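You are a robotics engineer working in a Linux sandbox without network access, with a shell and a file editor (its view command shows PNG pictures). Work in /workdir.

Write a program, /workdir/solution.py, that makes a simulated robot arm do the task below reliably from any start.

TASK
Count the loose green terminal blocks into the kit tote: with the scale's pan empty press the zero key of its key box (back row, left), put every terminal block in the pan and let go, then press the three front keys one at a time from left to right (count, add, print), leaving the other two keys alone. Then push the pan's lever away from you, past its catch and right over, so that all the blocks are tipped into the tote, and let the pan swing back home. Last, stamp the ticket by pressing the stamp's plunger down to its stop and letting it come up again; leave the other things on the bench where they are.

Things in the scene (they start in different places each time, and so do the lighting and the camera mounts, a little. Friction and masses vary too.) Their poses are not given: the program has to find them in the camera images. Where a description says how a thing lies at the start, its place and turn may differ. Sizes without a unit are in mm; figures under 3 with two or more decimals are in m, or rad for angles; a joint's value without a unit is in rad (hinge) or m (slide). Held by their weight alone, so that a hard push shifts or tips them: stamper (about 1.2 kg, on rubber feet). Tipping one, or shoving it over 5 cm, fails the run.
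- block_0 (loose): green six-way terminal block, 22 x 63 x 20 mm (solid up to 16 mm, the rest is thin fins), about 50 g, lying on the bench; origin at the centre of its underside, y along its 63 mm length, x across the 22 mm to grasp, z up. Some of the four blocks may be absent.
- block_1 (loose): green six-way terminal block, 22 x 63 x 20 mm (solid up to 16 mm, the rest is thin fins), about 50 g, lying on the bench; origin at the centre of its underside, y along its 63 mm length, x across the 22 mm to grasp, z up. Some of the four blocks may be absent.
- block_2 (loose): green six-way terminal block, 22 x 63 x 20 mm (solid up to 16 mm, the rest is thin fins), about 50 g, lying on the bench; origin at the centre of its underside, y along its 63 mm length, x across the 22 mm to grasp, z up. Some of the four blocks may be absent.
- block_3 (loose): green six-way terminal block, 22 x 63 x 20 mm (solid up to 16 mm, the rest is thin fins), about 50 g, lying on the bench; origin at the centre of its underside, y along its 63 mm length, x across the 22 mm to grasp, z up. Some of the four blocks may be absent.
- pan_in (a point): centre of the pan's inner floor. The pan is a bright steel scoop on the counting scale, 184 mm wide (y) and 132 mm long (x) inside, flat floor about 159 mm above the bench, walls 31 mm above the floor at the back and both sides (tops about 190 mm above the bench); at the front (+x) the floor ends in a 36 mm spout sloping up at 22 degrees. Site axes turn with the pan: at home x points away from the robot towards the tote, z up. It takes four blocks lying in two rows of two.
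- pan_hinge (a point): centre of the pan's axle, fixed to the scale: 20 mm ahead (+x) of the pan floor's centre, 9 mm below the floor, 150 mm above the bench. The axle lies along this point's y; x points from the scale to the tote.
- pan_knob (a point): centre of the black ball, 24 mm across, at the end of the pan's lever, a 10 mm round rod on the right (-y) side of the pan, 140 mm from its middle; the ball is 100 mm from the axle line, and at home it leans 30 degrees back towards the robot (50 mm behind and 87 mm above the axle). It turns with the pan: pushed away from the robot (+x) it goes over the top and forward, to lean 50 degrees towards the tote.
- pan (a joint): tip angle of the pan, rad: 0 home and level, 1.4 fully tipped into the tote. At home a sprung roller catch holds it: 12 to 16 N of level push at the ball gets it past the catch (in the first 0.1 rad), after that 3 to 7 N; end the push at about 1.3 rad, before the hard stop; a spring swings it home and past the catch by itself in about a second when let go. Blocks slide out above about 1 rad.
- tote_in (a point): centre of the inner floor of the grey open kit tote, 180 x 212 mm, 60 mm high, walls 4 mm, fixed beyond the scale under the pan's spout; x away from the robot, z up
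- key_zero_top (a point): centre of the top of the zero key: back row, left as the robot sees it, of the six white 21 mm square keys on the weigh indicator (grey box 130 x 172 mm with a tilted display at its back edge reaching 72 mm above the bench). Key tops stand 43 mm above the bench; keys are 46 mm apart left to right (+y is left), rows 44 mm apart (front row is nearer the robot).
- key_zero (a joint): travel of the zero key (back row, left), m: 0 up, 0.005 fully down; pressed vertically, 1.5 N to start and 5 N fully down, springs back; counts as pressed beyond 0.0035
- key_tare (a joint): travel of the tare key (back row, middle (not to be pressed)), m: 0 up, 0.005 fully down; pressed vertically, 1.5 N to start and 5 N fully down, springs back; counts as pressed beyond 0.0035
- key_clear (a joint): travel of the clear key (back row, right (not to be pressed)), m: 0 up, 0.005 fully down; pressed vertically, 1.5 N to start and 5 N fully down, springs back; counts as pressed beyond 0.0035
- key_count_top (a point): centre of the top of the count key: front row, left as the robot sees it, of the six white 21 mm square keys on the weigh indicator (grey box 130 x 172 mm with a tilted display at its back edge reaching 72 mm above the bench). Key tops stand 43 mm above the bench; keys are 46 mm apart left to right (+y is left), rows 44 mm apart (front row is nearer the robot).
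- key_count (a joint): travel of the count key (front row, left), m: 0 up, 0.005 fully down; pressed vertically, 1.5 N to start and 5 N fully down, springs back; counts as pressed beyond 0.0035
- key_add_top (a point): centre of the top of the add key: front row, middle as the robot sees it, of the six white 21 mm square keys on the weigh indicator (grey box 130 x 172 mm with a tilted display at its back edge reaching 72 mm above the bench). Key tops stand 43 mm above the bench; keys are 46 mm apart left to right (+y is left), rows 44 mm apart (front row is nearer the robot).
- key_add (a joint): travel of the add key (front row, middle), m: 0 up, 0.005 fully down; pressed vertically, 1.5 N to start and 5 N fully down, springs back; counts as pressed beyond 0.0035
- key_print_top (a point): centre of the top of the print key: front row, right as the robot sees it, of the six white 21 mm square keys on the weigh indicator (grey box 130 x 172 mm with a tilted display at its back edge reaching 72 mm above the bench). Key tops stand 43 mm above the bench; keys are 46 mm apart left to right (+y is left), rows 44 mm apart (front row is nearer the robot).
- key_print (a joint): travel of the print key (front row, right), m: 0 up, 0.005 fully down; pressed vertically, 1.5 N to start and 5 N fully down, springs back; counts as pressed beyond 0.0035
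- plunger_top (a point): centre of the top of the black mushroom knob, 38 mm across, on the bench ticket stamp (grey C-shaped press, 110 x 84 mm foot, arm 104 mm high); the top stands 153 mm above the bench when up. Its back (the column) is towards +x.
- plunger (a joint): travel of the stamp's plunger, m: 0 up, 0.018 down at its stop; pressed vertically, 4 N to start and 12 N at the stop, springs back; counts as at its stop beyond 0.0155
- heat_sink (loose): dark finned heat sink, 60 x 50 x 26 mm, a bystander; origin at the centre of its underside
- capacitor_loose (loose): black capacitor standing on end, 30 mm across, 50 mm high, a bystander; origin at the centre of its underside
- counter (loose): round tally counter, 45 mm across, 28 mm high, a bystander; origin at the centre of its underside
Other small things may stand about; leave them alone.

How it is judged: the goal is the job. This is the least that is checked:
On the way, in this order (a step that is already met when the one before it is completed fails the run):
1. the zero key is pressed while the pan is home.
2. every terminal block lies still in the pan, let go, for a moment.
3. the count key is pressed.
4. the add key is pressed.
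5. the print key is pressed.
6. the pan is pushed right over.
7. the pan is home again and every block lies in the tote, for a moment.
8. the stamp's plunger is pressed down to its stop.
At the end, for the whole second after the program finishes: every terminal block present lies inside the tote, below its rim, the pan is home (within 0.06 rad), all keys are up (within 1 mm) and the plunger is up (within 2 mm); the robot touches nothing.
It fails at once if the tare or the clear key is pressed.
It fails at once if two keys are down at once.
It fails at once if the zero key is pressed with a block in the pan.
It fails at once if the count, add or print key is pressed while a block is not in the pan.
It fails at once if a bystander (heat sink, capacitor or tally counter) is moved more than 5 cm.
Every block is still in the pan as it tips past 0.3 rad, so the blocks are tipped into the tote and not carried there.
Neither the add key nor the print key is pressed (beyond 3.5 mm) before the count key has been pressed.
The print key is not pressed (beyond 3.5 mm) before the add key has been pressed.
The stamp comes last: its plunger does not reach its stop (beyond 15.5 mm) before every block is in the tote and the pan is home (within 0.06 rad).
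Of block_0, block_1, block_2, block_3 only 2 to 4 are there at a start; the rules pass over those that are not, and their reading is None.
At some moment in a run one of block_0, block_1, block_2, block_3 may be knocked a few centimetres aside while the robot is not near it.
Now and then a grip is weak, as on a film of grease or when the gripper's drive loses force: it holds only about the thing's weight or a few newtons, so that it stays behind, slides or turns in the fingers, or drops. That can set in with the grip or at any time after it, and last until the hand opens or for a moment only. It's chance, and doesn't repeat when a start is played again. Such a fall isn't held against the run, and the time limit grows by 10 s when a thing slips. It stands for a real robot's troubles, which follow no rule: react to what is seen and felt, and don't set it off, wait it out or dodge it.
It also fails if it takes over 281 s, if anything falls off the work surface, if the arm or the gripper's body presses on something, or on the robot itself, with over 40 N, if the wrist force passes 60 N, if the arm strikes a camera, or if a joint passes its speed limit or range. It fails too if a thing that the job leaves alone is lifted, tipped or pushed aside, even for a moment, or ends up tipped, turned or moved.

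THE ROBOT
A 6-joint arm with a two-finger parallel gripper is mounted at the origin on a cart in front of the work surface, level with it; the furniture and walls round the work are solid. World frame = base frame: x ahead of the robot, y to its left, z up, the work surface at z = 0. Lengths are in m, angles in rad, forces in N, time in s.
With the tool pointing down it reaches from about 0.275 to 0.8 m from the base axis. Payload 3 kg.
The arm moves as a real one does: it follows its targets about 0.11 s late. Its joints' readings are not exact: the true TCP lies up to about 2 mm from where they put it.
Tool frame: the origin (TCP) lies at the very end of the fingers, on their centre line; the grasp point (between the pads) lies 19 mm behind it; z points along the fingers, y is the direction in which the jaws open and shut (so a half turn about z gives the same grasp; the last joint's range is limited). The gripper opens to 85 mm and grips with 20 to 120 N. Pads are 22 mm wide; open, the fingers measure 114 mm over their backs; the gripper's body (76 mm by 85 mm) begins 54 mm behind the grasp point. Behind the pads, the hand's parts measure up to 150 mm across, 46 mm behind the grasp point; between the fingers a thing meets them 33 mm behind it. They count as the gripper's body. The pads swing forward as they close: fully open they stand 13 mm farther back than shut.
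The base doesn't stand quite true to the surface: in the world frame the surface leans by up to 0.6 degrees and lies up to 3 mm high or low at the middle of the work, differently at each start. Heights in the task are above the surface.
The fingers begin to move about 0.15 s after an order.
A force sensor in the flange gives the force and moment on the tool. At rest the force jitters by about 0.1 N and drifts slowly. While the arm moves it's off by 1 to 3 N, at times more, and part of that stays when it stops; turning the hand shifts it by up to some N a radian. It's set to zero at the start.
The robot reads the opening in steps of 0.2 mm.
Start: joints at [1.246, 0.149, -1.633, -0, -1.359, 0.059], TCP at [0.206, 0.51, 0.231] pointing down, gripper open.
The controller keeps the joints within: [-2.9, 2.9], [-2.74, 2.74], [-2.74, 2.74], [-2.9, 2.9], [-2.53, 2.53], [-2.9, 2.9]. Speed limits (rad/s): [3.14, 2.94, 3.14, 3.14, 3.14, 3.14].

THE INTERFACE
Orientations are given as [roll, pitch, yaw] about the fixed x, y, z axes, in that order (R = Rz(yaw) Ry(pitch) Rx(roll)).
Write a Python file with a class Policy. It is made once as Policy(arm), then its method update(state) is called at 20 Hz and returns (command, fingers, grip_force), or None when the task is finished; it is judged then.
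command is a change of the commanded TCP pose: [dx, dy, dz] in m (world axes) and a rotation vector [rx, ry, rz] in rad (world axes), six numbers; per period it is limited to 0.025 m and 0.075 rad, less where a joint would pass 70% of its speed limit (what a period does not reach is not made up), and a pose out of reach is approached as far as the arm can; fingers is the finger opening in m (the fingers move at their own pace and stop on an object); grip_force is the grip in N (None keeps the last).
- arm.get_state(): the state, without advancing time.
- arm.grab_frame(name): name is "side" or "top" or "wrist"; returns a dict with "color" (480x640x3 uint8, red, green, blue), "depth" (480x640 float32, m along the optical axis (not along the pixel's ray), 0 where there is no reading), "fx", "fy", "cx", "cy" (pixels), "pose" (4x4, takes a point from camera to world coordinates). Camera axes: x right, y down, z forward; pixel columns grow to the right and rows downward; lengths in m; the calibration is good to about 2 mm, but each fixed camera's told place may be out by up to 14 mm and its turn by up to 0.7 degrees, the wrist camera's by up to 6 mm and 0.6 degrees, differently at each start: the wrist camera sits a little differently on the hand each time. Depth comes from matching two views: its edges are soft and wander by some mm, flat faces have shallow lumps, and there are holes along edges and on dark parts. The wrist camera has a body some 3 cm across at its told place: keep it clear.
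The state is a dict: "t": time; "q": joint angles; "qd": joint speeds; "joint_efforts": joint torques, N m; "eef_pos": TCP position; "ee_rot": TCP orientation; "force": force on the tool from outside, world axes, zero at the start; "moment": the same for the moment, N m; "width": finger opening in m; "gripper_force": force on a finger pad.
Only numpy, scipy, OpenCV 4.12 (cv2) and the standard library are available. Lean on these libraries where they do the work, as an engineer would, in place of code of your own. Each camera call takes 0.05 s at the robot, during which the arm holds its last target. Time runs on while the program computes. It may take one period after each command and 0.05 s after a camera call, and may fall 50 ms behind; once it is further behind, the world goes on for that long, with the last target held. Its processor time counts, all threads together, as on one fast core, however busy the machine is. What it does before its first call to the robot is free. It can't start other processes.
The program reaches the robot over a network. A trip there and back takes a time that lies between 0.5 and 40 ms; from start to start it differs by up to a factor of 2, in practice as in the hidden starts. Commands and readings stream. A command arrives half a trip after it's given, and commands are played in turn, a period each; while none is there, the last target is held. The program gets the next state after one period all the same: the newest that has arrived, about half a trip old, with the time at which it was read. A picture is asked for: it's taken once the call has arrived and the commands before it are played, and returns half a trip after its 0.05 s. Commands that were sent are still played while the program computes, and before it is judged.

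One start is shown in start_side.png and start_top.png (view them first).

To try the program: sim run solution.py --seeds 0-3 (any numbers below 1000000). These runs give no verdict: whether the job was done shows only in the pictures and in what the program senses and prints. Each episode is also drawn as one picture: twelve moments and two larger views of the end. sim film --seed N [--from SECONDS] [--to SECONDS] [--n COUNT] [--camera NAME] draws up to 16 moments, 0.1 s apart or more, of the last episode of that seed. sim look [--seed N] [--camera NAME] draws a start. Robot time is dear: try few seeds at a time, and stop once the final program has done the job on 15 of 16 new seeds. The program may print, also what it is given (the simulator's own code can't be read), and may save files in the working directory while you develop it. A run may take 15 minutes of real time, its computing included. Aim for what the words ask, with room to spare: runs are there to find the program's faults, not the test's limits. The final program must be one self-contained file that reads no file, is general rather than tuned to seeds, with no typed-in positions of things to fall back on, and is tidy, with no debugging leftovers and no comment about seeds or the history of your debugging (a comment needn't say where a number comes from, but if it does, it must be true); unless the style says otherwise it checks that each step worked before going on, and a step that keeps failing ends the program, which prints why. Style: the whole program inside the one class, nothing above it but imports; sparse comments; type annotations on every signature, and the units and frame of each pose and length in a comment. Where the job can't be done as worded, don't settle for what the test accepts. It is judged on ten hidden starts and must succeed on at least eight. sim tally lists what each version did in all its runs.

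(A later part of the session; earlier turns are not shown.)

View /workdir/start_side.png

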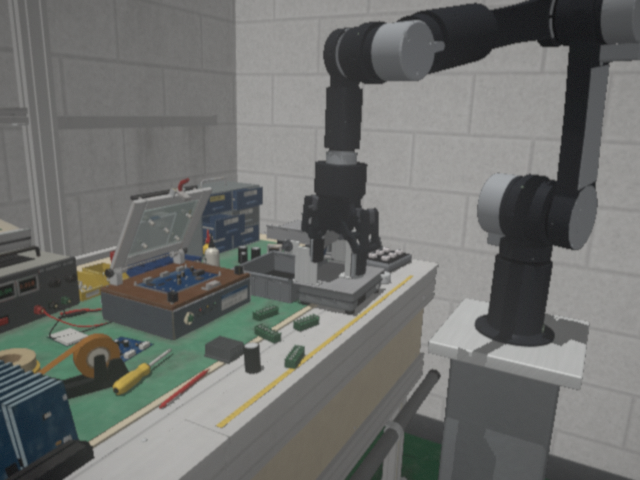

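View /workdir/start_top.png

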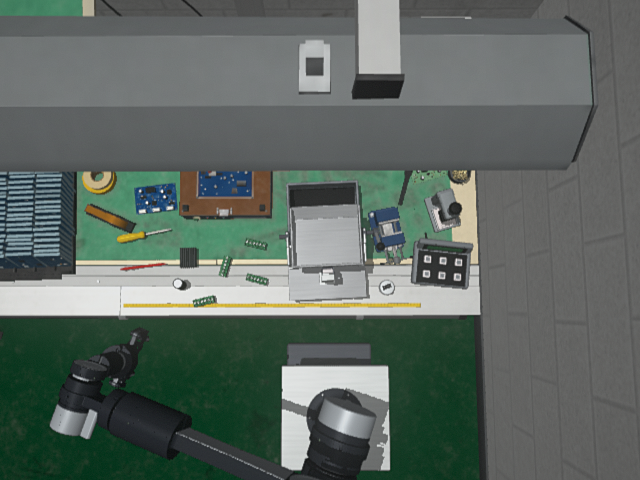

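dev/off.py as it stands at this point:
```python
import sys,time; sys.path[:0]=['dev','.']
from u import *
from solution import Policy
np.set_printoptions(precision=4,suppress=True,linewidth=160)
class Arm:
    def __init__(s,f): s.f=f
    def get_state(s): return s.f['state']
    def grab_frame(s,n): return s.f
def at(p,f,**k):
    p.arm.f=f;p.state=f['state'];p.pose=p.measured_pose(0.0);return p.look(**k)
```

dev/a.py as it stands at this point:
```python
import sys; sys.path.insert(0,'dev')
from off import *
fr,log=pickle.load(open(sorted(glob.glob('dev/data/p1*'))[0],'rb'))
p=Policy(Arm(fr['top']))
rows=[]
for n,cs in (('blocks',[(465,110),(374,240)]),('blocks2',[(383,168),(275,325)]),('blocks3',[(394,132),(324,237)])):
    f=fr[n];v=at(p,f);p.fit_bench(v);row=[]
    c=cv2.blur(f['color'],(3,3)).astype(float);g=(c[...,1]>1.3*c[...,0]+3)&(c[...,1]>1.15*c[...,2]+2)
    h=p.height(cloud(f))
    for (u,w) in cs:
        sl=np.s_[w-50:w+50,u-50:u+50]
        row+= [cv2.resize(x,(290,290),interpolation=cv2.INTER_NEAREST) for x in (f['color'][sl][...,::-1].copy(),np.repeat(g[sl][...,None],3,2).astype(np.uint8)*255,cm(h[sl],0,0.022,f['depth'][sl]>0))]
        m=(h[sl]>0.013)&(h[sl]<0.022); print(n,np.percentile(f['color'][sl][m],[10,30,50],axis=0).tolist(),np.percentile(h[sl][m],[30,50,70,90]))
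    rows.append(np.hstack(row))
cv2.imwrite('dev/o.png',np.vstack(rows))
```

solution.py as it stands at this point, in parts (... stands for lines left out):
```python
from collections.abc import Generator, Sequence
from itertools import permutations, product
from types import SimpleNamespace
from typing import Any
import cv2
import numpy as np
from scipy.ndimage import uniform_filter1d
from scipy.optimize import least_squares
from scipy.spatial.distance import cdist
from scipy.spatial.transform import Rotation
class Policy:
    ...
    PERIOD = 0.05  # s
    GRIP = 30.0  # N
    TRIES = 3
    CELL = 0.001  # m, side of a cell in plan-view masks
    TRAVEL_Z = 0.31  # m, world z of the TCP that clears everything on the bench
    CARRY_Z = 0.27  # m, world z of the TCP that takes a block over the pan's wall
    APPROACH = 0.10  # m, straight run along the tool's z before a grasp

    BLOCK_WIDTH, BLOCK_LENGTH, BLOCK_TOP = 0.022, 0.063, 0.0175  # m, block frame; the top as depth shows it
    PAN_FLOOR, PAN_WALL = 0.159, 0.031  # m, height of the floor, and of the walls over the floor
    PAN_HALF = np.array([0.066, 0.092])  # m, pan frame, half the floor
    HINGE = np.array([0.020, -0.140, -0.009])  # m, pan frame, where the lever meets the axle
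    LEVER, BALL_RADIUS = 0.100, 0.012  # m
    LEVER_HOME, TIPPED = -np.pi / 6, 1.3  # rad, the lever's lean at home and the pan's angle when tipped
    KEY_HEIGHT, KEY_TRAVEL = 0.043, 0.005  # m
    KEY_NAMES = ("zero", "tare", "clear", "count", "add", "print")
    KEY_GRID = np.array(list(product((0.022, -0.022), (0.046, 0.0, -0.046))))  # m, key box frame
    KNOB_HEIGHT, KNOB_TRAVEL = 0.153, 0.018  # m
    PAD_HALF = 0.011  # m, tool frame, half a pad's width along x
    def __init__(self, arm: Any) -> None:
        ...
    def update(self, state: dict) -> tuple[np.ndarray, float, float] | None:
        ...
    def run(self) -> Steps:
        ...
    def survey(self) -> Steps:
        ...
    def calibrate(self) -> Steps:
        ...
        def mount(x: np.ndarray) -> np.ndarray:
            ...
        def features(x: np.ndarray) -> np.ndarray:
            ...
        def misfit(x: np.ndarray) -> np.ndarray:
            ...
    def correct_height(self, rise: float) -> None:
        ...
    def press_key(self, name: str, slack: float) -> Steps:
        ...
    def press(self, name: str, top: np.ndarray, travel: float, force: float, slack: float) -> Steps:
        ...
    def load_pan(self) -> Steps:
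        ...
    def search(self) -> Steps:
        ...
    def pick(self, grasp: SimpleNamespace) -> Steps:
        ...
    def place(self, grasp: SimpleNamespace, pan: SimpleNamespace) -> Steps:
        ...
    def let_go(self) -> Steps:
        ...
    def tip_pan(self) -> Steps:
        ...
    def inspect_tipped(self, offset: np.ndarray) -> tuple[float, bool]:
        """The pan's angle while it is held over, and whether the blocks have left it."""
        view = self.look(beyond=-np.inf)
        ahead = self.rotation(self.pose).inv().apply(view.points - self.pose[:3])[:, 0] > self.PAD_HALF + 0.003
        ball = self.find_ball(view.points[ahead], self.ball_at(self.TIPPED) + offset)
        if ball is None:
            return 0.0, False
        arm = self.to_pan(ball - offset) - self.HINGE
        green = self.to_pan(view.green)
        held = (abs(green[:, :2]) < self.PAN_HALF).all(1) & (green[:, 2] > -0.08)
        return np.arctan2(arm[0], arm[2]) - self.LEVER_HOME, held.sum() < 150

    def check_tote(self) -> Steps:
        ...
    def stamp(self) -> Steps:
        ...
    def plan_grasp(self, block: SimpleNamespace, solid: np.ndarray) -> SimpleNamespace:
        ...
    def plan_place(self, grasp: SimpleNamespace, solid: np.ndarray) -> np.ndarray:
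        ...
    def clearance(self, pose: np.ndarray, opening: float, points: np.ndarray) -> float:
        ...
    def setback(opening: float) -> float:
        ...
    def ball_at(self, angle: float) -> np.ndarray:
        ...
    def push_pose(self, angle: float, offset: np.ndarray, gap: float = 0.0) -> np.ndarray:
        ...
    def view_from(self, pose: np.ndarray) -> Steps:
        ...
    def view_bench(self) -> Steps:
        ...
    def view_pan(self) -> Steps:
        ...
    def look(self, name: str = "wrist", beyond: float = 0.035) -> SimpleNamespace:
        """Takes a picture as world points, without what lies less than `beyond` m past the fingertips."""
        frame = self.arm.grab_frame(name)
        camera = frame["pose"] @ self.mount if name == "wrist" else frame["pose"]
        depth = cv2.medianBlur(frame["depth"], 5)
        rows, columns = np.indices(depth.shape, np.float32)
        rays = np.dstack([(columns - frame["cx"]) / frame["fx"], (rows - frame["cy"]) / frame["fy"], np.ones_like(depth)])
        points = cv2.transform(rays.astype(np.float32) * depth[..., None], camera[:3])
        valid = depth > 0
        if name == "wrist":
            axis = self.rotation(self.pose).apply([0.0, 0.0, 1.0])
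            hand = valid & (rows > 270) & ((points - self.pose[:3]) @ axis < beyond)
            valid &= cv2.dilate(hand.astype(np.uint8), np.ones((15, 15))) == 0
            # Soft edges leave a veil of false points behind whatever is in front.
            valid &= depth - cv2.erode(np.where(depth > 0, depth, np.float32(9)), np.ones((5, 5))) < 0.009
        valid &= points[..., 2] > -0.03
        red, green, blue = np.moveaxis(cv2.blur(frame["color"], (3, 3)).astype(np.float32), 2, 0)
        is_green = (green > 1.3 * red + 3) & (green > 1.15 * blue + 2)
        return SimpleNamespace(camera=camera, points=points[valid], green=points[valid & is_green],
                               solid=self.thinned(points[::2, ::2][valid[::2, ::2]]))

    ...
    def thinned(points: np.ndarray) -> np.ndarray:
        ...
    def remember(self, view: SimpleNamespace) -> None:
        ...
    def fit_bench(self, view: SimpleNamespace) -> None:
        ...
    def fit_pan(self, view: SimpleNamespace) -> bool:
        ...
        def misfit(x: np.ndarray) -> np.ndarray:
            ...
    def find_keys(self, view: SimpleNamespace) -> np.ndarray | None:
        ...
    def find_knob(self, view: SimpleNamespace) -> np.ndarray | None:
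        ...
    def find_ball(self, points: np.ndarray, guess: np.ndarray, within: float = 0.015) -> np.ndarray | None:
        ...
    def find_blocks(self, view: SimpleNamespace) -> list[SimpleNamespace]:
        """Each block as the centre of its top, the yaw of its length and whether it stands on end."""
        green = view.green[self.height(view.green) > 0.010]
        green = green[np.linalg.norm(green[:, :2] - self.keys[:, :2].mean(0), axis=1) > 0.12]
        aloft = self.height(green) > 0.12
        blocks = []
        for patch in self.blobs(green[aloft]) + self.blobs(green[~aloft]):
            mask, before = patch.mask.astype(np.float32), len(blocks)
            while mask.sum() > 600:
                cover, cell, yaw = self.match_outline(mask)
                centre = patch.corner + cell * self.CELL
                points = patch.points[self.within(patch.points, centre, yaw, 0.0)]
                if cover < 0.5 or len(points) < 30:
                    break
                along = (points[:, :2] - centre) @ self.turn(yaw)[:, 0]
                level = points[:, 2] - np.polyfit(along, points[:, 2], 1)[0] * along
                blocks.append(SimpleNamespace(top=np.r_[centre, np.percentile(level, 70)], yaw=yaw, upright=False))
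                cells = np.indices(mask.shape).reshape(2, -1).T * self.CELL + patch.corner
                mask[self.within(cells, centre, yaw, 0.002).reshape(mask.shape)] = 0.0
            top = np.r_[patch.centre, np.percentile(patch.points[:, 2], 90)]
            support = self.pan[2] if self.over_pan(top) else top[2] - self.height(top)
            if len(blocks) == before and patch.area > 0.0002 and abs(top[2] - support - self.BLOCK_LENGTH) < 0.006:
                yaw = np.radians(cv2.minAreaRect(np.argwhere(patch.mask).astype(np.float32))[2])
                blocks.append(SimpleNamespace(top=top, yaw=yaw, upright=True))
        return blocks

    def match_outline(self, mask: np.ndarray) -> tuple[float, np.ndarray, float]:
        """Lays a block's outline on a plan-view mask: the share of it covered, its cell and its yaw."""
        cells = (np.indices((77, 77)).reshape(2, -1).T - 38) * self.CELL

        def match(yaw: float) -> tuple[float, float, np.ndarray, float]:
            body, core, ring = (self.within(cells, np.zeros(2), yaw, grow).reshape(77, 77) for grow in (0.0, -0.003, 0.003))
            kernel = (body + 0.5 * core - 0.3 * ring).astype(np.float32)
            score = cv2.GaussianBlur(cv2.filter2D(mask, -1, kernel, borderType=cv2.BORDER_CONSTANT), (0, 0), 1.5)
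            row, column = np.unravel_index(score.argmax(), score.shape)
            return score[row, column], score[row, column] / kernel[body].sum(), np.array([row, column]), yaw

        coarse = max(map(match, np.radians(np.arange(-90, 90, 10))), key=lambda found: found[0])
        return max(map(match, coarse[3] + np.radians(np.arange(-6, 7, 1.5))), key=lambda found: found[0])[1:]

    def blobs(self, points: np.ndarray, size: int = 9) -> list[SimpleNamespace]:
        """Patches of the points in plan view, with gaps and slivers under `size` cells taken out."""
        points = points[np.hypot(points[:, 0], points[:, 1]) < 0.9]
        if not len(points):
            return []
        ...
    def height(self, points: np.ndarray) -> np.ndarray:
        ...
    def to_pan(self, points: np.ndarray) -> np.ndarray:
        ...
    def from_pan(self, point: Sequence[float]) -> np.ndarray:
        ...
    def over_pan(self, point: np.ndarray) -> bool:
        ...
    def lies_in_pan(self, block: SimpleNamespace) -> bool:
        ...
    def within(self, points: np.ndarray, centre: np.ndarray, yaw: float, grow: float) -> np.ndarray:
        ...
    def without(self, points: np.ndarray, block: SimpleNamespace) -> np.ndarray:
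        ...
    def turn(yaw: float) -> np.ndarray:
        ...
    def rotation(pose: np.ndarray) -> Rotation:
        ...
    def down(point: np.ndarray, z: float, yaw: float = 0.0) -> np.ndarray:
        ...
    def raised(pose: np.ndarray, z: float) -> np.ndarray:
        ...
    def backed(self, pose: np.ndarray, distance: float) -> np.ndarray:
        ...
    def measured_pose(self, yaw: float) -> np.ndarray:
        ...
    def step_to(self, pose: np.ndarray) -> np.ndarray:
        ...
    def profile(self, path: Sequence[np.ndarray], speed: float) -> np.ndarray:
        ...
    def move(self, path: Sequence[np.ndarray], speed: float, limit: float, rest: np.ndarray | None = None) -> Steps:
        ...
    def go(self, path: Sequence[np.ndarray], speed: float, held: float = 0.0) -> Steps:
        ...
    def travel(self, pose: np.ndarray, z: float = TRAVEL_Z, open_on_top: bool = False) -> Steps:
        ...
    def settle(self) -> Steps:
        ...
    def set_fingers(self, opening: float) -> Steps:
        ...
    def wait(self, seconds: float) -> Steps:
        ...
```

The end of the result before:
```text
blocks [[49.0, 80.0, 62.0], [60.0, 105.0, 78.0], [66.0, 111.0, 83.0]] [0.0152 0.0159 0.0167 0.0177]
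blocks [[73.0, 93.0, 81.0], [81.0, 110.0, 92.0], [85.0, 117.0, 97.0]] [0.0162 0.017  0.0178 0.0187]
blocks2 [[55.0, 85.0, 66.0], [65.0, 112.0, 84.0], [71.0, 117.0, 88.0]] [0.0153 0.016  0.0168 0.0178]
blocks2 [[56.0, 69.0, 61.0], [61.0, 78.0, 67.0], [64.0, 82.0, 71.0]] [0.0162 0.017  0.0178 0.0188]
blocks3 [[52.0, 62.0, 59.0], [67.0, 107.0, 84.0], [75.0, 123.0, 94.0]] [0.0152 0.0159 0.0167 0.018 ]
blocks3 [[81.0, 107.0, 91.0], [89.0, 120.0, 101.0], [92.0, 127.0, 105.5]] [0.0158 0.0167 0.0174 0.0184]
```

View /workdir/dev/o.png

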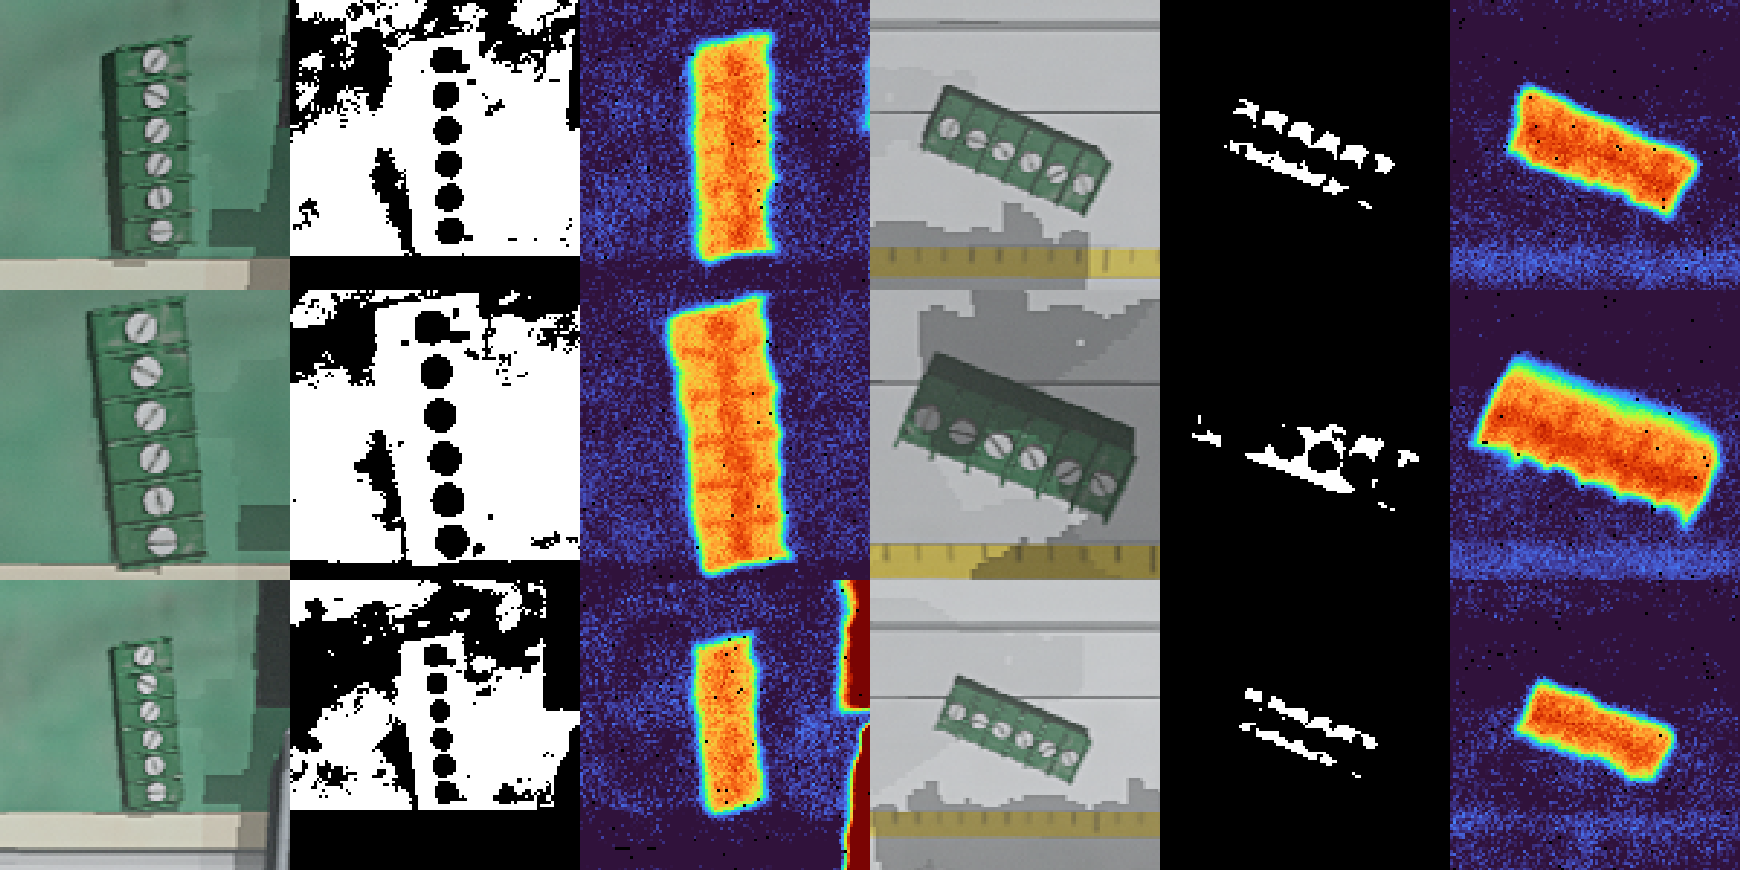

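```bash
cd /workdir; python3 - <<'E'
s=open('solution.py').read()
s=s.replace('''        red, green, blue = np.moveaxis(cv2.blur(frame["color"], (3, 3)).astype(np.float32), 2, 0)
        is_green = (green > 1.3 * red + 3) & (green > 1.15 * blue + 2)
        return SimpleNamespace(camera=camera, points=points[valid], green=points[valid & is_green],
                               solid=self.thinned(points[::2, ::2][valid[::2, ::2]]))
''','''        return SimpleNamespace(camera=camera, points=points[valid], green=points[valid & self.is_green(frame["color"])],
                               solid=self.thinned(points[::2, ::2][valid[::2, ::2]]))

    @staticmethod
    def is_green(color: np.ndarray) -> np.ndarray:
        """Which pixels are green, once the tint of the picture's greys is taken out."""
        color = cv2.blur(color, (3, 3)).astype(np.float32) + 8.0
        ratios = color[..., 1:2] / color[..., ::2]  # green over red and over blue
        sample, level = ratios[::8, ::8], color[::8, ::8, 1]
        greys = sample[(abs(sample - 1.0) < 0.15).all(2) & (level > 70) & (level < 250)]
        tint = np.median(greys, axis=0) if len(greys) > 50 else np.ones(2)
        return (ratios[..., 0] > 1.13 * tint[0]) & (ratios[..., 1] > 1.06 * tint[1])
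''')
a=s.index('                cover, cell, yaw = self.match_outline(mask)'); b=s.index('            top = np.r_[patch.centre, np.percentile(patch.points[:, 2], 90)]')
s=s[:a]+'''                cover, cell, yaw = self.match_outline(mask)
                own = (mask > 0).ravel() & self.within(cells, patch.corner + cell * self.CELL, yaw, 0.003)
                if cover < 0.55:
                    break
                centre, axis = cells[own].mean(0), np.linalg.eigh(np.cov(cells[own].T))[1][:, 1]
                yaw = (np.arctan2(axis[1], axis[0]) + np.pi / 2) % np.pi - np.pi / 2
                mask[own.reshape(mask.shape)] = 0.0
                points = patch.points[self.within(patch.points, centre, yaw, -0.002)]
                if len(points) > 30:
                    along = (points[:, :2] - centre) @ axis
                    level = points[:, 2] - np.polyfit(along, points[:, 2], 1)[0] * along
                    blocks.append(SimpleNamespace(top=np.r_[centre, np.percentile(level, 70)], yaw=yaw, upright=False))
'''+s[b:]
s=s.replace('''            while mask.sum() > 600:
''','''            cells = np.indices(mask.shape).reshape(2, -1).T * self.CELL + patch.corner
            while mask.sum() > 600:
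''')
s=s.replace('''        coarse = max(map(match, np.radians(np.arange(-90, 90, 10))), key=lambda found: found[0])
        return max(map(match, coarse[3] + np.radians(np.arange(-6, 7, 1.5))), key=lambda found: found[0])[1:]
''','''        return max(map(match, np.radians(np.arange(-90, 90, 7.5))), key=lambda found: found[0])[1:]
''')
s=s.replace("0.022, 0.063, 0.0175","0.022, 0.063, 0.017")
open('solution.py','w').write(s)
E
cat > dev/a.py <<'E'
import sys; sys.path.insert(0,'dev')
from off import *
fr,log=pickle.load(open(sorted(glob.glob('dev/data/p1*'))[0],'rb'))
p=Policy(Arm(fr['top']))
g=p.survey(); next(g); ims=[]
for n in ('pan','ball','tote'):
    v=at(p,fr[n]);p.fit_bench(v);print(n,p.fit_pan(v),p.pan,p.pan_yaw)
    L=p.to_pan(v.points);L=L[(abs(L[:,:2])<0.13).all(1)&(L[:,2]>-0.01)&(L[:,2]<0.04)];L=L[np.argsort(L[:,2])]
    im=np.zeros((540,540,3),np.uint8);im[(270-L[:,0]*2000).astype(int),(270-L[:,1]*2000).astype(int)]=cm(L[:,2:3],-0.005,0.036,np.ones((len(L),1),bool))[:,0]
    cv2.rectangle(im,(270-184,270-132),(270+184,270+132),(255,255,255));ims.append(im)
gs=[]
for n in ('blocks','blocks2','blocks3','pan','right','keys0'):
    v=at(p,fr[n]);p.fit_bench(v);t=time.time();v.blocks=p.find_blocks(v);print(n,p.bench,time.time()-t)
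    for b in v.blocks: print('  ',b,p.height(b.top))
    c=fr[n]['color'][...,::-1].copy();c[p.is_green(fr[n]['color'])]=(255,0,255);gs.append(cv2.resize(c,(540,405)))
cv2.imwrite('dev/o.png',np.vstack([np.hstack(ims),np.hstack(gs[:3]),np.hstack(gs[3:])]))
E
python3 dev/a.py
```

View /workdir/dev/o.png

```text
pan True [0.5052 0.0409 0.1627] 0.014546348107407188
ball True [0.5049 0.0404 0.1629] 0.03427611338923687
tote True [0.5068 0.0414 0.1624] 0.025308789517141515
blocks [ 0.0027 -0.004   0.0036] 0.21314311027526855
   namespace(top=array([0.377 , 0.2736, 0.021 ]), yaw=np.float64(1.1509168818872313), upright=False) 0.017389850782833293
   namespace(top=array([0.5033, 0.1933, 0.0206]), yaw=np.float64(0.12271170837095502), upright=False) 0.01635586213773118
   namespace(top=array([0.4919, 0.3784, 0.0194]), yaw=np.float64(-1.2803714440351728), upright=False) 0.01594016502475021
blocks2 [ 0.0043 -0.0039  0.0023] 0.21184015274047852
   namespace(top=array([0.3762, 0.2741, 0.0203]), yaw=np.float64(1.1896865034910107), upright=False) 0.017515650418005096
   namespace(top=array([0.5029, 0.1931, 0.0201]), yaw=np.float64(0.15502063587725745), upright=False) 0.016390281992403333
   namespace(top=array([0.4904, 0.3737, 0.0256]), yaw=np.float64(-1.524554900199555), upright=False) 0.02272930987130478
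blocks3 [ 0.002  -0.0038  0.0043] 0.21382451057434082
   namespace(top=array([0.3772, 0.2736, 0.0211]), yaw=np.float64(1.1783072981255969), upright=False) 0.017042813951209126
   namespace(top=array([0.5034, 0.1936, 0.0206]), yaw=np.float64(0.13567476624435804), upright=False) 0.01602321137138374
   namespace(top=array([0.4914, 0.3744, 0.0223]), yaw=np.float64(-1.535270480314347), upright=False) 0.018428582269813816
pan [ 0.0008 -0.0018  0.0045] 0.08128213882446289
   namespace(top=array([0.3772, 0.2735, 0.0217]), yaw=np.float64(1.151338393119746), upright=False) 0.017346818971096915
   namespace(top=array([ 0.5956, -0.2731,  0.0651]), yaw=np.float64(0.1651486612425367), upright=True) 0.059592945953340554
right [0.0028 0.0011 0.0044] 0.08233523368835449
   namespace(top=array([ 0.6014, -0.3094,  0.0657]), yaw=np.float64(0.17985352158324777), upright=True) 0.05988824164062205
keys0 [0.0018 0.0017 0.0042] 0.10229849815368652
   namespace(top=array([ 0.6018, -0.3124,  0.0644]), yaw=np.float64(0.17809293907611), upright=True) 0.059621924770523554
```

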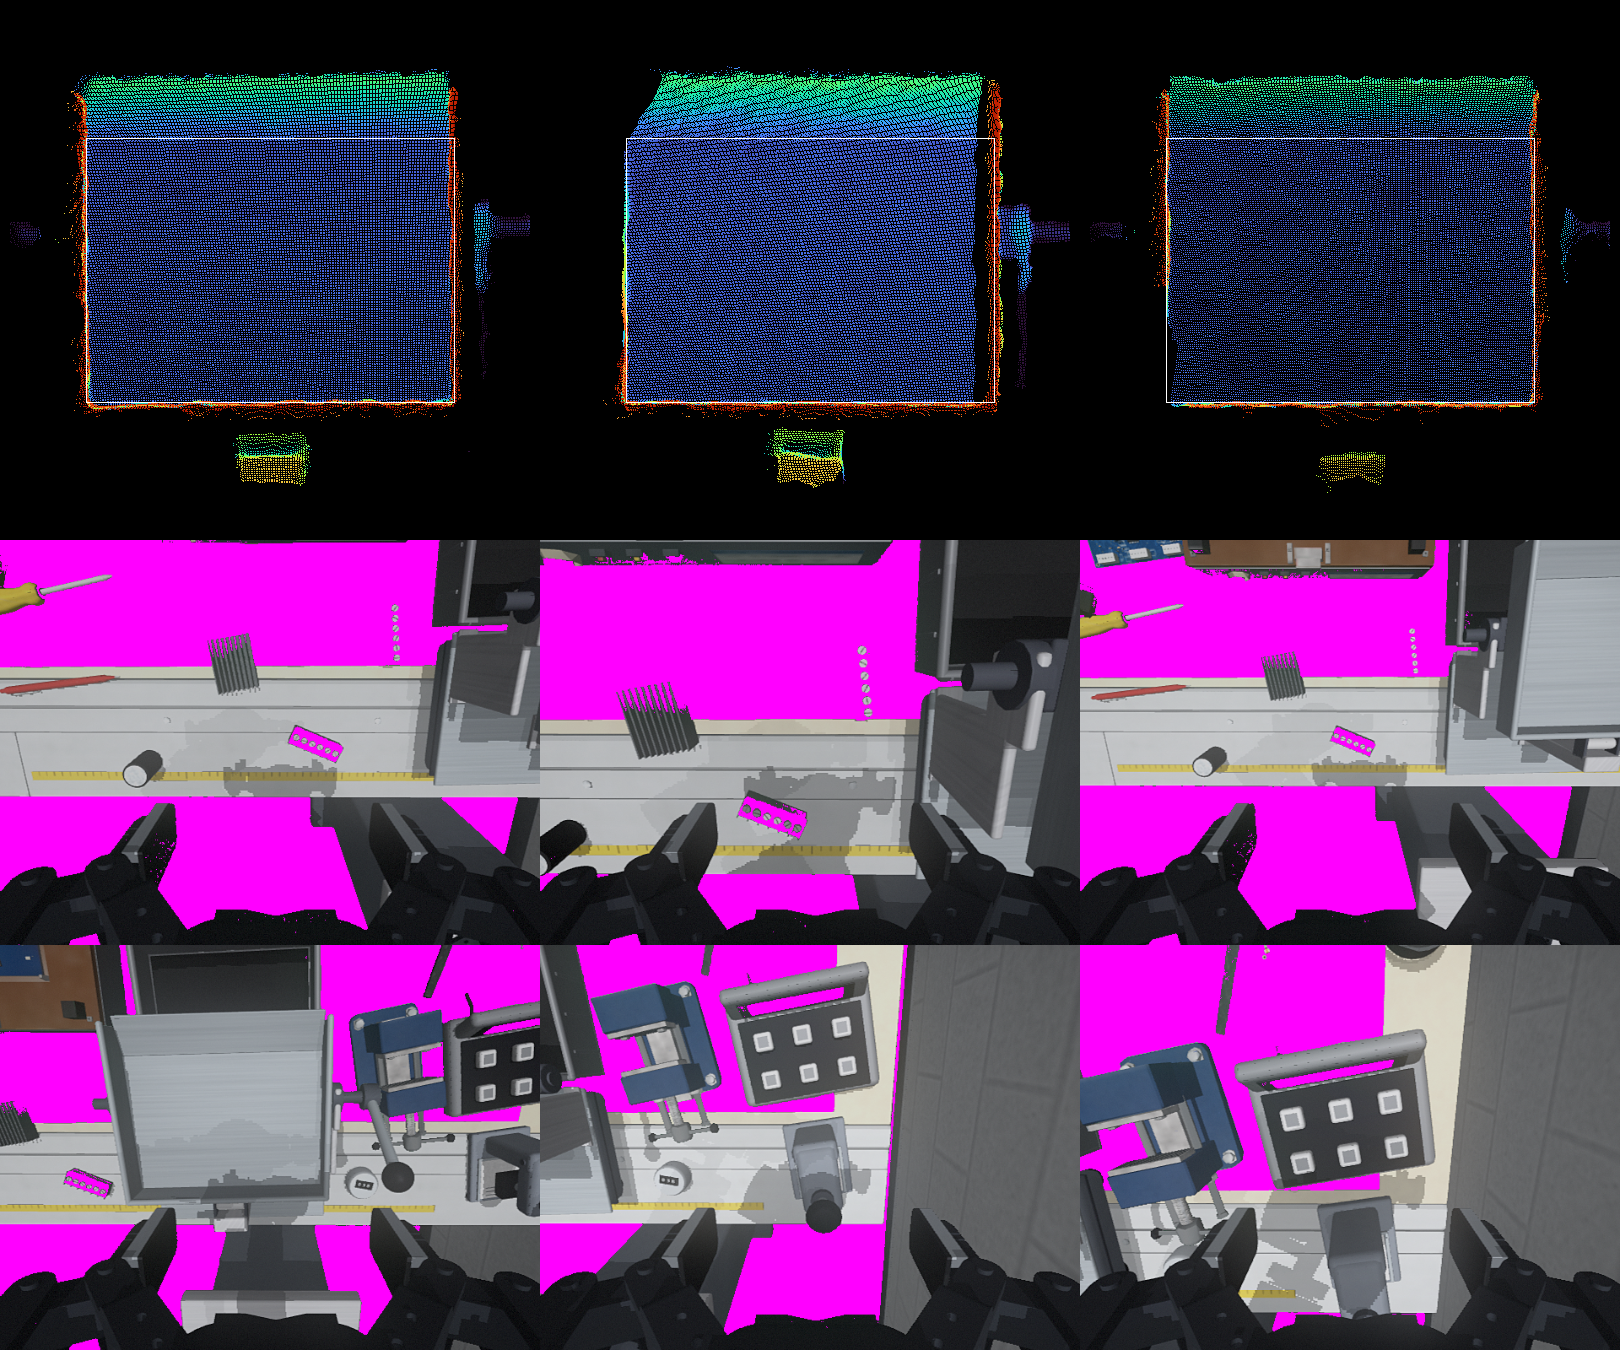

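```bash
cd /workdir; python3 - <<'E'
s=open('solution.py').read()
s=s.replace('''        return SimpleNamespace(camera=camera, points=points[valid], green=points[valid & self.is_green(frame["color"])],
                               solid=self.thinned(points[::2, ::2][valid[::2, ::2]]))
''','''        return SimpleNamespace(camera=camera, points=points[valid], green=self.is_green(frame["color"])[valid],
                               shade=frame["color"][..., 1][valid],
                               solid=self.thinned(points[::2, ::2][valid[::2, ::2]]))
''')
s=s.replace("green = self.to_pan(view.green)","green = self.to_pan(view.points[view.green])")
s=s.replace('''        green = view.green[self.height(view.green) > 0.010]
''','''        raised = self.height(view.points) > 0.010
        green = view.points[raised & view.green]
''')
s=s.replace('''                points = patch.points[self.within(patch.points, centre, yaw, -0.002)]
                if len(points) > 30:
''','''                points = patch.points[self.within(patch.points, centre, yaw, -0.002)]
                if len(points) > 30 and self.is_solid_green(view, points, centre, yaw):
''')
s=s.replace('''            if len(blocks) == before and patch.area > 0.0002 and abs(top[2] - support - self.BLOCK_LENGTH) < 0.006:
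''','''            small = patch.area > 0.00025 and max(patch.mask.shape) * self.CELL < 0.036
            if small and abs(top[2] - support - self.BLOCK_LENGTH) < 0.006:
''')
s=s.replace("mask, before = patch.mask.astype(np.float32), len(blocks)","mask = patch.mask.astype(np.float32)")
s=s.replace('''    def match_outline(''','''    def is_solid_green(self, view: SimpleNamespace, points: np.ndarray, centre: np.ndarray, yaw: float) -> bool:
        """Tells a block from dark fins with the green mat showing between them."""
        own = self.within(view.points, centre, yaw, -0.002) & (abs(view.points[:, 2] - np.median(points[:, 2])) < 0.02)
        green, shade = view.green[own], view.shade[own]
        if not green.any():
            return False
        self.dbg = (green.mean(), (~green & (shade < np.median(shade[green]))).mean())
        return green.mean() > 0.5 and (~green & (shade < np.median(shade[green]))).mean() < 0.15

    def match_outline(''')
open('solution.py','w').write(s)
E
cat > dev/a.py <<'E'
import sys; sys.path.insert(0,'dev')
from off import *
fr,log=pickle.load(open(sorted(glob.glob('dev/data/p1*'))[0],'rb'))
class P(Policy):
    def is_solid_green(s,v,pt,c,y):
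        r=super().is_solid_green(v,pt,c,y);print('     ',c,np.array(s.dbg),r);return r
p=P(Arm(fr['top']))
for n in ('blocks','blocks2','blocks3','pan','tote','w85'):
    v=at(p,fr[n]);p.fit_bench(v);t=time.time();v.blocks=p.find_blocks(v);print(n,p.bench,time.time()-t)
E
python3 dev/a.py
cat > dev/wrap.py <<'E'

import pickle as _pk, time as _tm
np.set_printoptions(precision=4,suppress=True,linewidth=200)
_Base=Policy
class _Arm:
    def __init__(s,arm,p): s.a=arm; s.p=p
    def get_state(s): return s.a.get_state()
    def grab_frame(s,n):
        f=s.a.grab_frame(n); g=dict(f); g.update(state=s.p.state,name=n,mount=s.p.mount.copy(),cmd=s.p.pose.copy(),pan=s.p.pan.copy(),pan_yaw=s.p.pan_yaw,bench=s.p.bench.copy(),keys=s.p.keys.copy()); s.p._fr.append(g); return f
class Policy(_Base):
    def __init__(s,arm):
        s._fr=[];s._log=[];super().__init__(_Arm(arm,s))
    def say(s,*a): print('%.1f'%s.state['t'],'[f%d]'%(len(s._fr)-1),*a)
    def update(s,st):
        try: r=super().update(st)
        except Exception:
            import traceback; traceback.print_exc(); print(traceback.format_exc()); r=None
        s._log.append((st,s.pose.copy(),s.opening))
        if r is None:
            fn='/workdir/dev/data/run_%d.pkl'%_tm.time_ns(); _pk.dump((s._fr,s._log),open(fn,'wb')); print(fn)
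        return r
    def calibrate(s):
        yield from super().calibrate(); s.say('mount',s.mount[:3,3]*1000,Rotation.from_matrix(s.mount[:3,:3]).as_rotvec(),'total',s.total)
    def press(s,name,top,travel,force,slack):
        r=yield from super().press(name,top,travel,force,slack); s.say(name,'depth %.1f'%(1000*(top[2]-r)),'yaw %.2f'%s.pose[5]); return r
    def pick(s,g):
        r=yield from super().pick(g); s.say('pick',r,getattr(g,'pose',None),'clr %.4f'%g.clearance,getattr(g,'opening',None),getattr(g,'width',None)); return r
    def place(s,g,pan):
        r=yield from super().place(g,pan); s.say('place',r,s.to_pan(s.pose[:3]),s.pose[3:],'w %.4f'%s.state['width']); return r
    def view_pan(s):
        v=yield from super().view_pan(); s.say('pan',s.pan,'%.3f'%s.pan_yaw,[(s.to_pan(b.top)*1000).round().tolist() for b in v.blocks]); return v
    def view_bench(s):
        v=yield from super().view_bench(); s.say('bench',[(b.top*1000).round().tolist() for b in v.blocks]); return v
    def inspect_tipped(s,*a):
        r=super().inspect_tipped(*a); s.say('tipped',r); return r
E
cat > dev/run.sh <<'E'
#!/bin/bash
cd /workdir; cat solution.py dev/wrap.py $2 > dev/logged.py; sim run dev/logged.py --seeds $1
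E
chmod +x dev/run.sh
```

```text
      [0.377  0.2736] [0.7137 0.0393] True
      [0.5033 0.1933] [0.7613 0.016 ] True
      [0.4919 0.3784] [0.432  0.0568] False
blocks [ 0.0027 -0.004   0.0036] 0.22237944602966309
      [0.3762 0.2741] [0.6698 0.0619] True
      [0.5029 0.1931] [0.7674 0.0157] True
      [0.4904 0.3737] [0.5686 0.0467] True
blocks2 [ 0.0043 -0.0039  0.0023] 0.2560231685638428
      [0.3772 0.2736] [0.7177 0.0315] True
      [0.5034 0.1936] [0.7765 0.0035] True
      [0.4914 0.3744] [0.4856 0.054 ] False
blocks3 [ 0.002  -0.0038  0.0043] 0.27933669090270996
      [0.3772 0.2735] [0.6709 0.0906] True
pan [ 0.0008 -0.0018  0.0045] 0.08023691177368164
      [0.3757 0.2657] [0.5747 0.1176] True
tote [-0.0012 -0.0018  0.0055] 0.0747671127319336
      [0.3799 0.2766] [0.6675 0.0897] True
w85 [-0.0013  0.0011  0.0026] 0.0729515552520752
```

```bash
cd /workdir; cat > dev/a.py <<'E'
import sys; sys.path.insert(0,'dev')
from off import *
fr,log=pickle.load(open(sorted(glob.glob('dev/data/p1*'))[0],'rb'))
class P(Policy):
    def is_solid_green(s,v,pt,c,y):
        own=s.within(v.points,c,y,-0.003);z=s.height(v.points[own]);sh=v.shade[own][v.green[own]]
        print('     ',c,np.percentile(z,[5,25,50,75,95])*1000,np.percentile(sh,[10,50,90]),np.percentile(v.shade[own][~v.green[own]],[10,50,90]));return True
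p=P(Arm(fr['top']));row=[]
for n,(u,w) in (('blocks',(276,146)),('blocks2',(139,212)),('blocks3',(241,160))):
    f=fr[n];v=at(p,f);p.fit_bench(v);t=time.time();v.blocks=p.find_blocks(v);print(n)
    sl=np.s_[w-60:w+60,u-60:u+60];h=p.height(cloud(f));g=p.is_green(f['color'])
    row.append(np.hstack([cv2.resize(x,(360,360),interpolation=cv2.INTER_NEAREST) for x in (f['color'][sl][...,::-1].copy(),np.repeat(g[sl][...,None],3,2).astype(np.uint8)*255,cm(h[sl],0,0.028,f['depth'][sl]>0))]))
cv2.imwrite('dev/o.png',np.vstack(row))
E
python3 dev/a.py
```

View /workdir/dev/o.png

```text
      [0.377  0.2736] [15.9333 16.8023 17.4453 17.9995 18.4852] [ 94. 115. 124.] [108.1 163.  190. ]
      [0.5033 0.1933] [15.0101 15.6336 16.351  16.9631 17.5428] [ 77. 109. 122.] [118. 168. 191.]
      [0.4919 0.3784] [ 1.3985 12.283  15.1474 16.4673 17.5888] [ 55.  62. 145.] [ 67.  97. 113.]
blocks
      [0.3762 0.2741] [16.1243 16.8681 17.6188 18.2536 18.7729] [ 74.9  83.  113. ] [ 76. 115. 174.]
      [0.5029 0.1931] [14.9791 15.5855 16.3558 17.0524 17.669 ] [ 83. 115. 126.] [128. 179. 196.]
      [0.4904 0.3737] [ 1.3095 21.152  22.071  22.7606 23.3404] [ 52.  56. 128.] [ 55.  85. 103.]
blocks2
      [0.3772 0.2736] [15.3999 16.517  17.1256 17.5636 18.045 ] [108. 124. 136.] [124. 174. 204.]
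      [0.5034 0.1936] [14.6487 15.4989 16.0079 16.5538 17.0012] [ 94. 123. 139.] [151.  188.  212.4]
      [0.4914 0.3744] [ 7.2206 16.9609 18.1356 18.6324 19.2412] [ 64.  67. 153.] [ 67.2  92.  108. ]
blocks3
```

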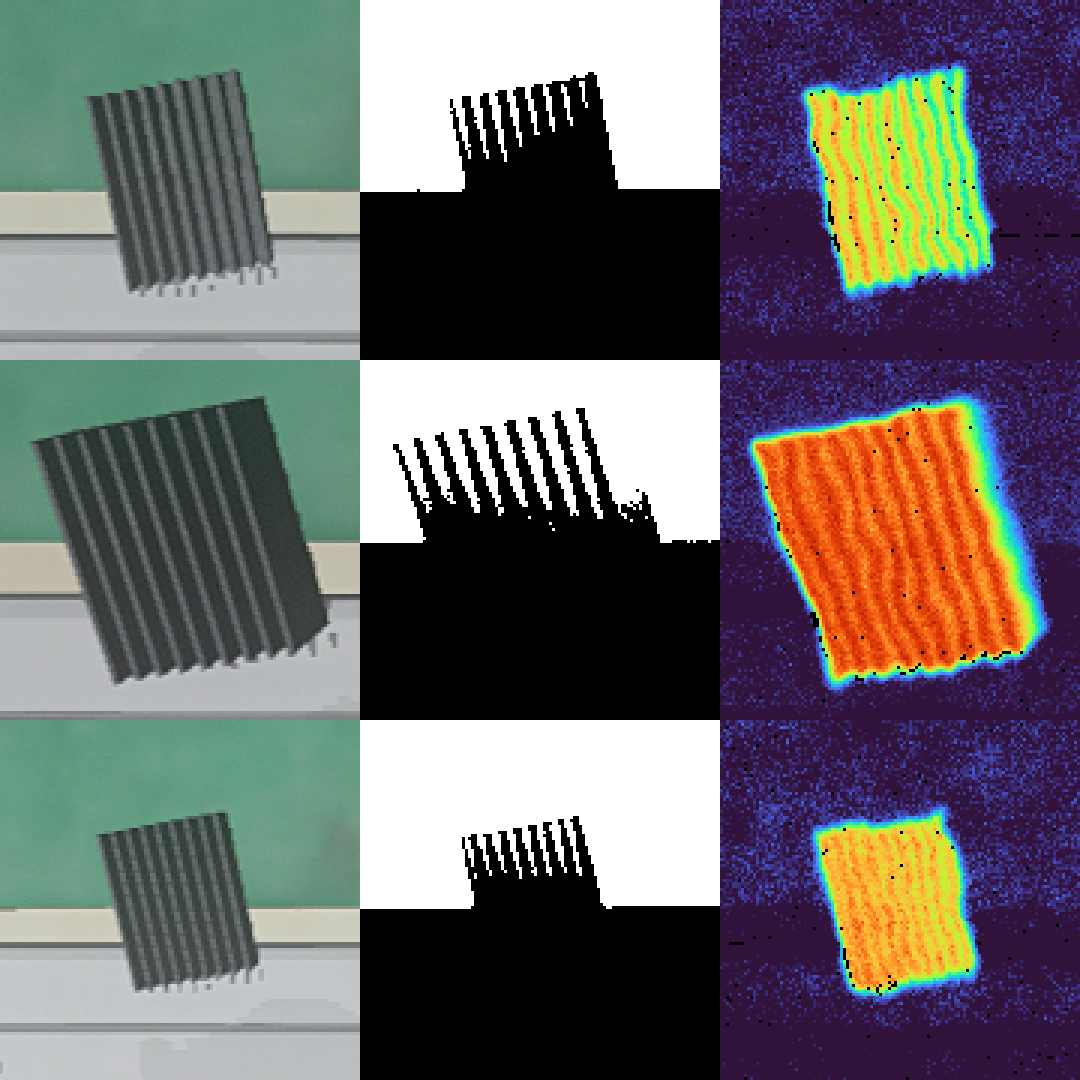

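```bash
cd /workdir; cat > dev/a.py <<'E'
import sys; sys.path.insert(0,'dev')
from off import *
fr,log=pickle.load(open(sorted(glob.glob('dev/data/p1*'))[0],'rb'))
f=fr['blocks2'];c=f['color'].astype(np.float32)
for v in range(160,270,8):
    u=int(130+(v-170)*0.27);b=c[v:v+3,u-12:u+12].reshape(-1,3);b=b[np.argsort(b[:,1])[:30]];print(v,b.mean(0))
for v in range(120,215,10): print('blk',v,c[v:v+4,int(370+(v-125)*.12)-1:int(370+(v-125)*.12)+2].reshape(-1,3).mean(0))
for v in range(20,120,10): print('tote',v,c[v:v+4,450:540:10].mean(0).round().tolist())
f=fr['blocks3'];c=f['color'].astype(np.float32)
for v in range(296,350,4): print('fing',v,c[v,200],c[v,320])
E
python3 dev/a.py
```

```text
160 [ 86.0333 142.4333 117.8   ]
168 [ 67.9333 106.1333  89.7333]
176 [39.1333 53.3    47.0333]
184 [40.2333 52.3333 47.3333]
192 [42.3333 52.1333 47.8333]
200 [44.2667 51.9333 48.4333]
208 [45.6667 51.7667 49.3667]
216 [49.3    53.3667 52.1667]
224 [51.4333 54.6333 53.6   ]
232 [53.2667 56.2    56.1667]
240 [55.9667 58.     58.2667]
248 [57.1667 59.1    59.5   ]
256 [181.6333 184.0667 186.4667]
264 [183.6333 185.6333 187.7   ]
blk 120 [ 95.5833 132.5833 113.5   ]
blk 130 [ 64.     116.4167  86.25  ]
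blk 140 [ 68.75   115.5     86.9167]
blk 150 [ 64.3333 115.0833  85.4167]
blk 160 [ 70.3333 118.25    89.    ]
blk 170 [ 71.1667 115.5833  87.8333]
blk 180 [ 66.9167 108.1667  82.    ]
blk 190 [ 71.1667 115.1667  87.25  ]
blk 200 [ 69.0833 107.4167  82.1667]
blk 210 [67.5    96.8333 76.4167]
tote 20 [[52.0, 52.0, 54.0], [40.0, 42.0, 43.0], [40.0, 42.0, 43.0], [74.0, 77.0, 80.0], [120.0, 120.0, 126.0], [37.0, 36.0, 38.0], [36.0, 37.0, 38.0], [32.0, 34.0, 36.0], [37.0, 36.0, 37.0]]
tote 30 [[52.0, 54.0, 56.0], [39.0, 42.0, 43.0], [40.0, 42.0, 43.0], [80.0, 82.0, 86.0], [107.0, 109.0, 113.0], [32.0, 34.0, 35.0], [35.0, 36.0, 38.0], [34.0, 35.0, 36.0], [31.0, 34.0, 34.0]]
tote 40 [[48.0, 50.0, 52.0], [44.0, 46.0, 47.0], [40.0, 42.0, 44.0], [84.0, 86.0, 90.0], [105.0, 108.0, 112.0], [35.0, 38.0, 38.0], [34.0, 35.0, 38.0], [33.0, 32.0, 36.0], [32.0, 34.0, 34.0]]
tote 50 [[45.0, 48.0, 48.0], [41.0, 44.0, 44.0], [40.0, 43.0, 43.0], [91.0, 93.0, 96.0], [103.0, 105.0, 110.0], [32.0, 34.0, 34.0], [32.0, 31.0, 34.0], [33.0, 34.0, 36.0], [34.0, 36.0, 36.0]]
tote 60 [[41.0, 46.0, 46.0], [43.0, 48.0, 46.0], [41.0, 44.0, 44.0], [96.0, 98.0, 102.0], [86.0, 87.0, 91.0], [35.0, 36.0, 38.0], [34.0, 33.0, 36.0], [32.0, 34.0, 34.0], [33.0, 34.0, 35.0]]
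tote 70 [[41.0, 46.0, 45.0], [43.0, 47.0, 46.0], [42.0, 46.0, 46.0], [100.0, 102.0, 106.0], [59.0, 60.0, 64.0], [35.0, 35.0, 35.0], [34.0, 34.0, 35.0], [33.0, 34.0, 35.0], [34.0, 35.0, 37.0]]
tote 80 [[43.0, 49.0, 49.0], [43.0, 48.0, 48.0], [42.0, 46.0, 46.0], [107.0, 108.0, 113.0], [26.0, 29.0, 30.0], [34.0, 35.0, 37.0], [31.0, 34.0, 34.0], [34.0, 35.0, 34.0], [34.0, 34.0, 36.0]]
tote 90 [[45.0, 52.0, 50.0], [43.0, 48.0, 47.0], [42.0, 46.0, 46.0], [115.0, 117.0, 122.0], [27.0, 31.0, 30.0], [32.0, 33.0, 35.0], [30.0, 32.0, 33.0], [29.0, 30.0, 32.0], [32.0, 34.0, 34.0]]
tote 100 [[45.0, 51.0, 50.0], [44.0, 48.0, 47.0], [43.0, 46.0, 46.0], [124.0, 126.0, 130.0], [23.0, 26.0, 26.0], [22.0, 23.0, 24.0], [22.0, 23.0, 25.0], [27.0, 27.0, 26.0], [22.0, 24.0, 24.0]]
tote 110 [[48.0, 54.0, 52.0], [48.0, 52.0, 52.0], [54.0, 58.0, 60.0], [133.0, 135.0, 140.0], [23.0, 26.0, 24.0], [25.0, 26.0, 26.0], [19.0, 20.0, 21.0], [24.0, 24.0, 24.0], [21.0, 21.0, 24.0]]
fing 296 [59. 84. 67.] [53. 81. 61.]
fing 300 [54. 80. 62.] [51. 80. 60.]
fing 304 [58. 84. 66.] [48. 77. 60.]
fing 308 [53. 79. 60.] [43. 73. 53.]
fing 312 [47. 45. 45.] [47. 76. 56.]
fing 316 [47. 49. 47.] [37. 64. 46.]
fing 320 [39. 41. 40.] [33. 59. 42.]
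fing 324 [37. 38. 35.] [37. 71. 51.]
fing 328 [40. 43. 40.] [35. 67. 49.]
fing 332 [33. 36. 31.] [45. 71. 53.]
fing 336 [30. 34. 32.] [36. 72. 50.]
fing 340 [26. 30. 30.] [37. 66. 47.]
fing 344 [21. 23. 26.] [30. 64. 45.]
fing 348 [28. 32. 31.] [31. 69. 47.]
```

```bash
cd /workdir; cat > dev/a.py <<'E'
import sys; sys.path.insert(0,'dev')
from off import *
fr,log=pickle.load(open(sorted(glob.glob('dev/data/p1*'))[0],'rb'))
p=Policy(Arm(fr['top']))
for sig in (8,12,16,24):
  for k in (0,0.04,0.08,0.12,0.16):
    out=[]
    for n in ('blocks','blocks2'):
        f=fr[n];P=cloud(f);L=(cv2.blur(f['color'],(3,3)).astype(np.float32)/255)**2.2
        S=np.maximum(L-k*cv2.GaussianBlur(L,(0,0),sig),0)**(1/2.2)*255+8
        r=S[...,1]/S[...,0]
        hs=(np.linalg.norm(P[...,:2]-[0.475,0.372],axis=2)<0.035)&(P[...,2]>0.017);hs=cv2.erode(hs.astype(np.uint8),np.ones((5,5)))>0
        b=p.within(P.reshape(-1,3),np.array([0.377,0.2736]),1.17,-0.002).reshape(480,640)&(P[...,2]>0.017)
        out+=[np.percentile(r[hs],[5,50,95]),np.percentile(r[b],[35,60])]
    print(sig,k,*[o.round(2) for o in out])
E
python3 dev/a.py
```

```text
8 0 [1.04 1.06 1.15] [1.18 1.29] [1.03 1.08 1.24] [1.18 1.25]
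8 0.04 [1.04 1.06 1.14] [1.19 1.31] [1.03 1.08 1.23] [1.18 1.26]
8 0.08 [1.04 1.06 1.13] [1.2  1.34] [1.03 1.07 1.23] [1.19 1.28]
8 0.12 [1.04 1.06 1.12] [1.21 1.38] [1.03 1.07 1.23] [1.2 1.3]
8 0.16 [1.04 1.06 1.14] [1.22 1.42] [1.03 1.07 1.23] [1.22 1.32]
12 0 [1.04 1.06 1.15] [1.18 1.29] [1.03 1.08 1.24] [1.18 1.25]
12 0.04 [1.04 1.06 1.14] [1.2  1.32] [1.03 1.07 1.22] [1.19 1.27]
12 0.08 [1.04 1.06 1.12] [1.21 1.36] [1.03 1.07 1.22] [1.2 1.3]
12 0.12 [1.04 1.06 1.11] [1.22 1.42] [1.03 1.07 1.21] [1.22 1.33]
12 0.16 [1.03 1.06 1.15] [1.24 1.5 ] [1.03 1.07 1.2 ] [1.24 1.39]
16 0 [1.04 1.06 1.15] [1.18 1.29] [1.03 1.08 1.24] [1.18 1.25]
16 0.04 [1.04 1.06 1.14] [1.2  1.33] [1.03 1.07 1.22] [1.19 1.28]
16 0.08 [1.04 1.06 1.12] [1.22 1.38] [1.03 1.07 1.2 ] [1.22 1.32]
16 0.12 [1.04 1.06 1.11] [1.23 1.46] [1.03 1.07 1.18] [1.24 1.38]
16 0.16 [1.02 1.06 1.16] [1.26 1.57] [1.03 1.07 1.17] [1.27 1.47]
24 0 [1.04 1.06 1.15] [1.18 1.29] [1.03 1.08 1.24] [1.18 1.25]
24 0.04 [1.04 1.06 1.14] [1.2  1.34] [1.03 1.07 1.21] [1.2  1.29]
24 0.08 [1.04 1.06 1.12] [1.22 1.4 ] [1.03 1.07 1.19] [1.23 1.35]
24 0.12 [1.04 1.06 1.11] [1.26 1.5 ] [1.03 1.07 1.15] [1.27 1.47]
24 0.16 [1.   1.05 1.17] [1.29 1.66] [1.02 1.06 1.16] [1.33 1.69]
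```

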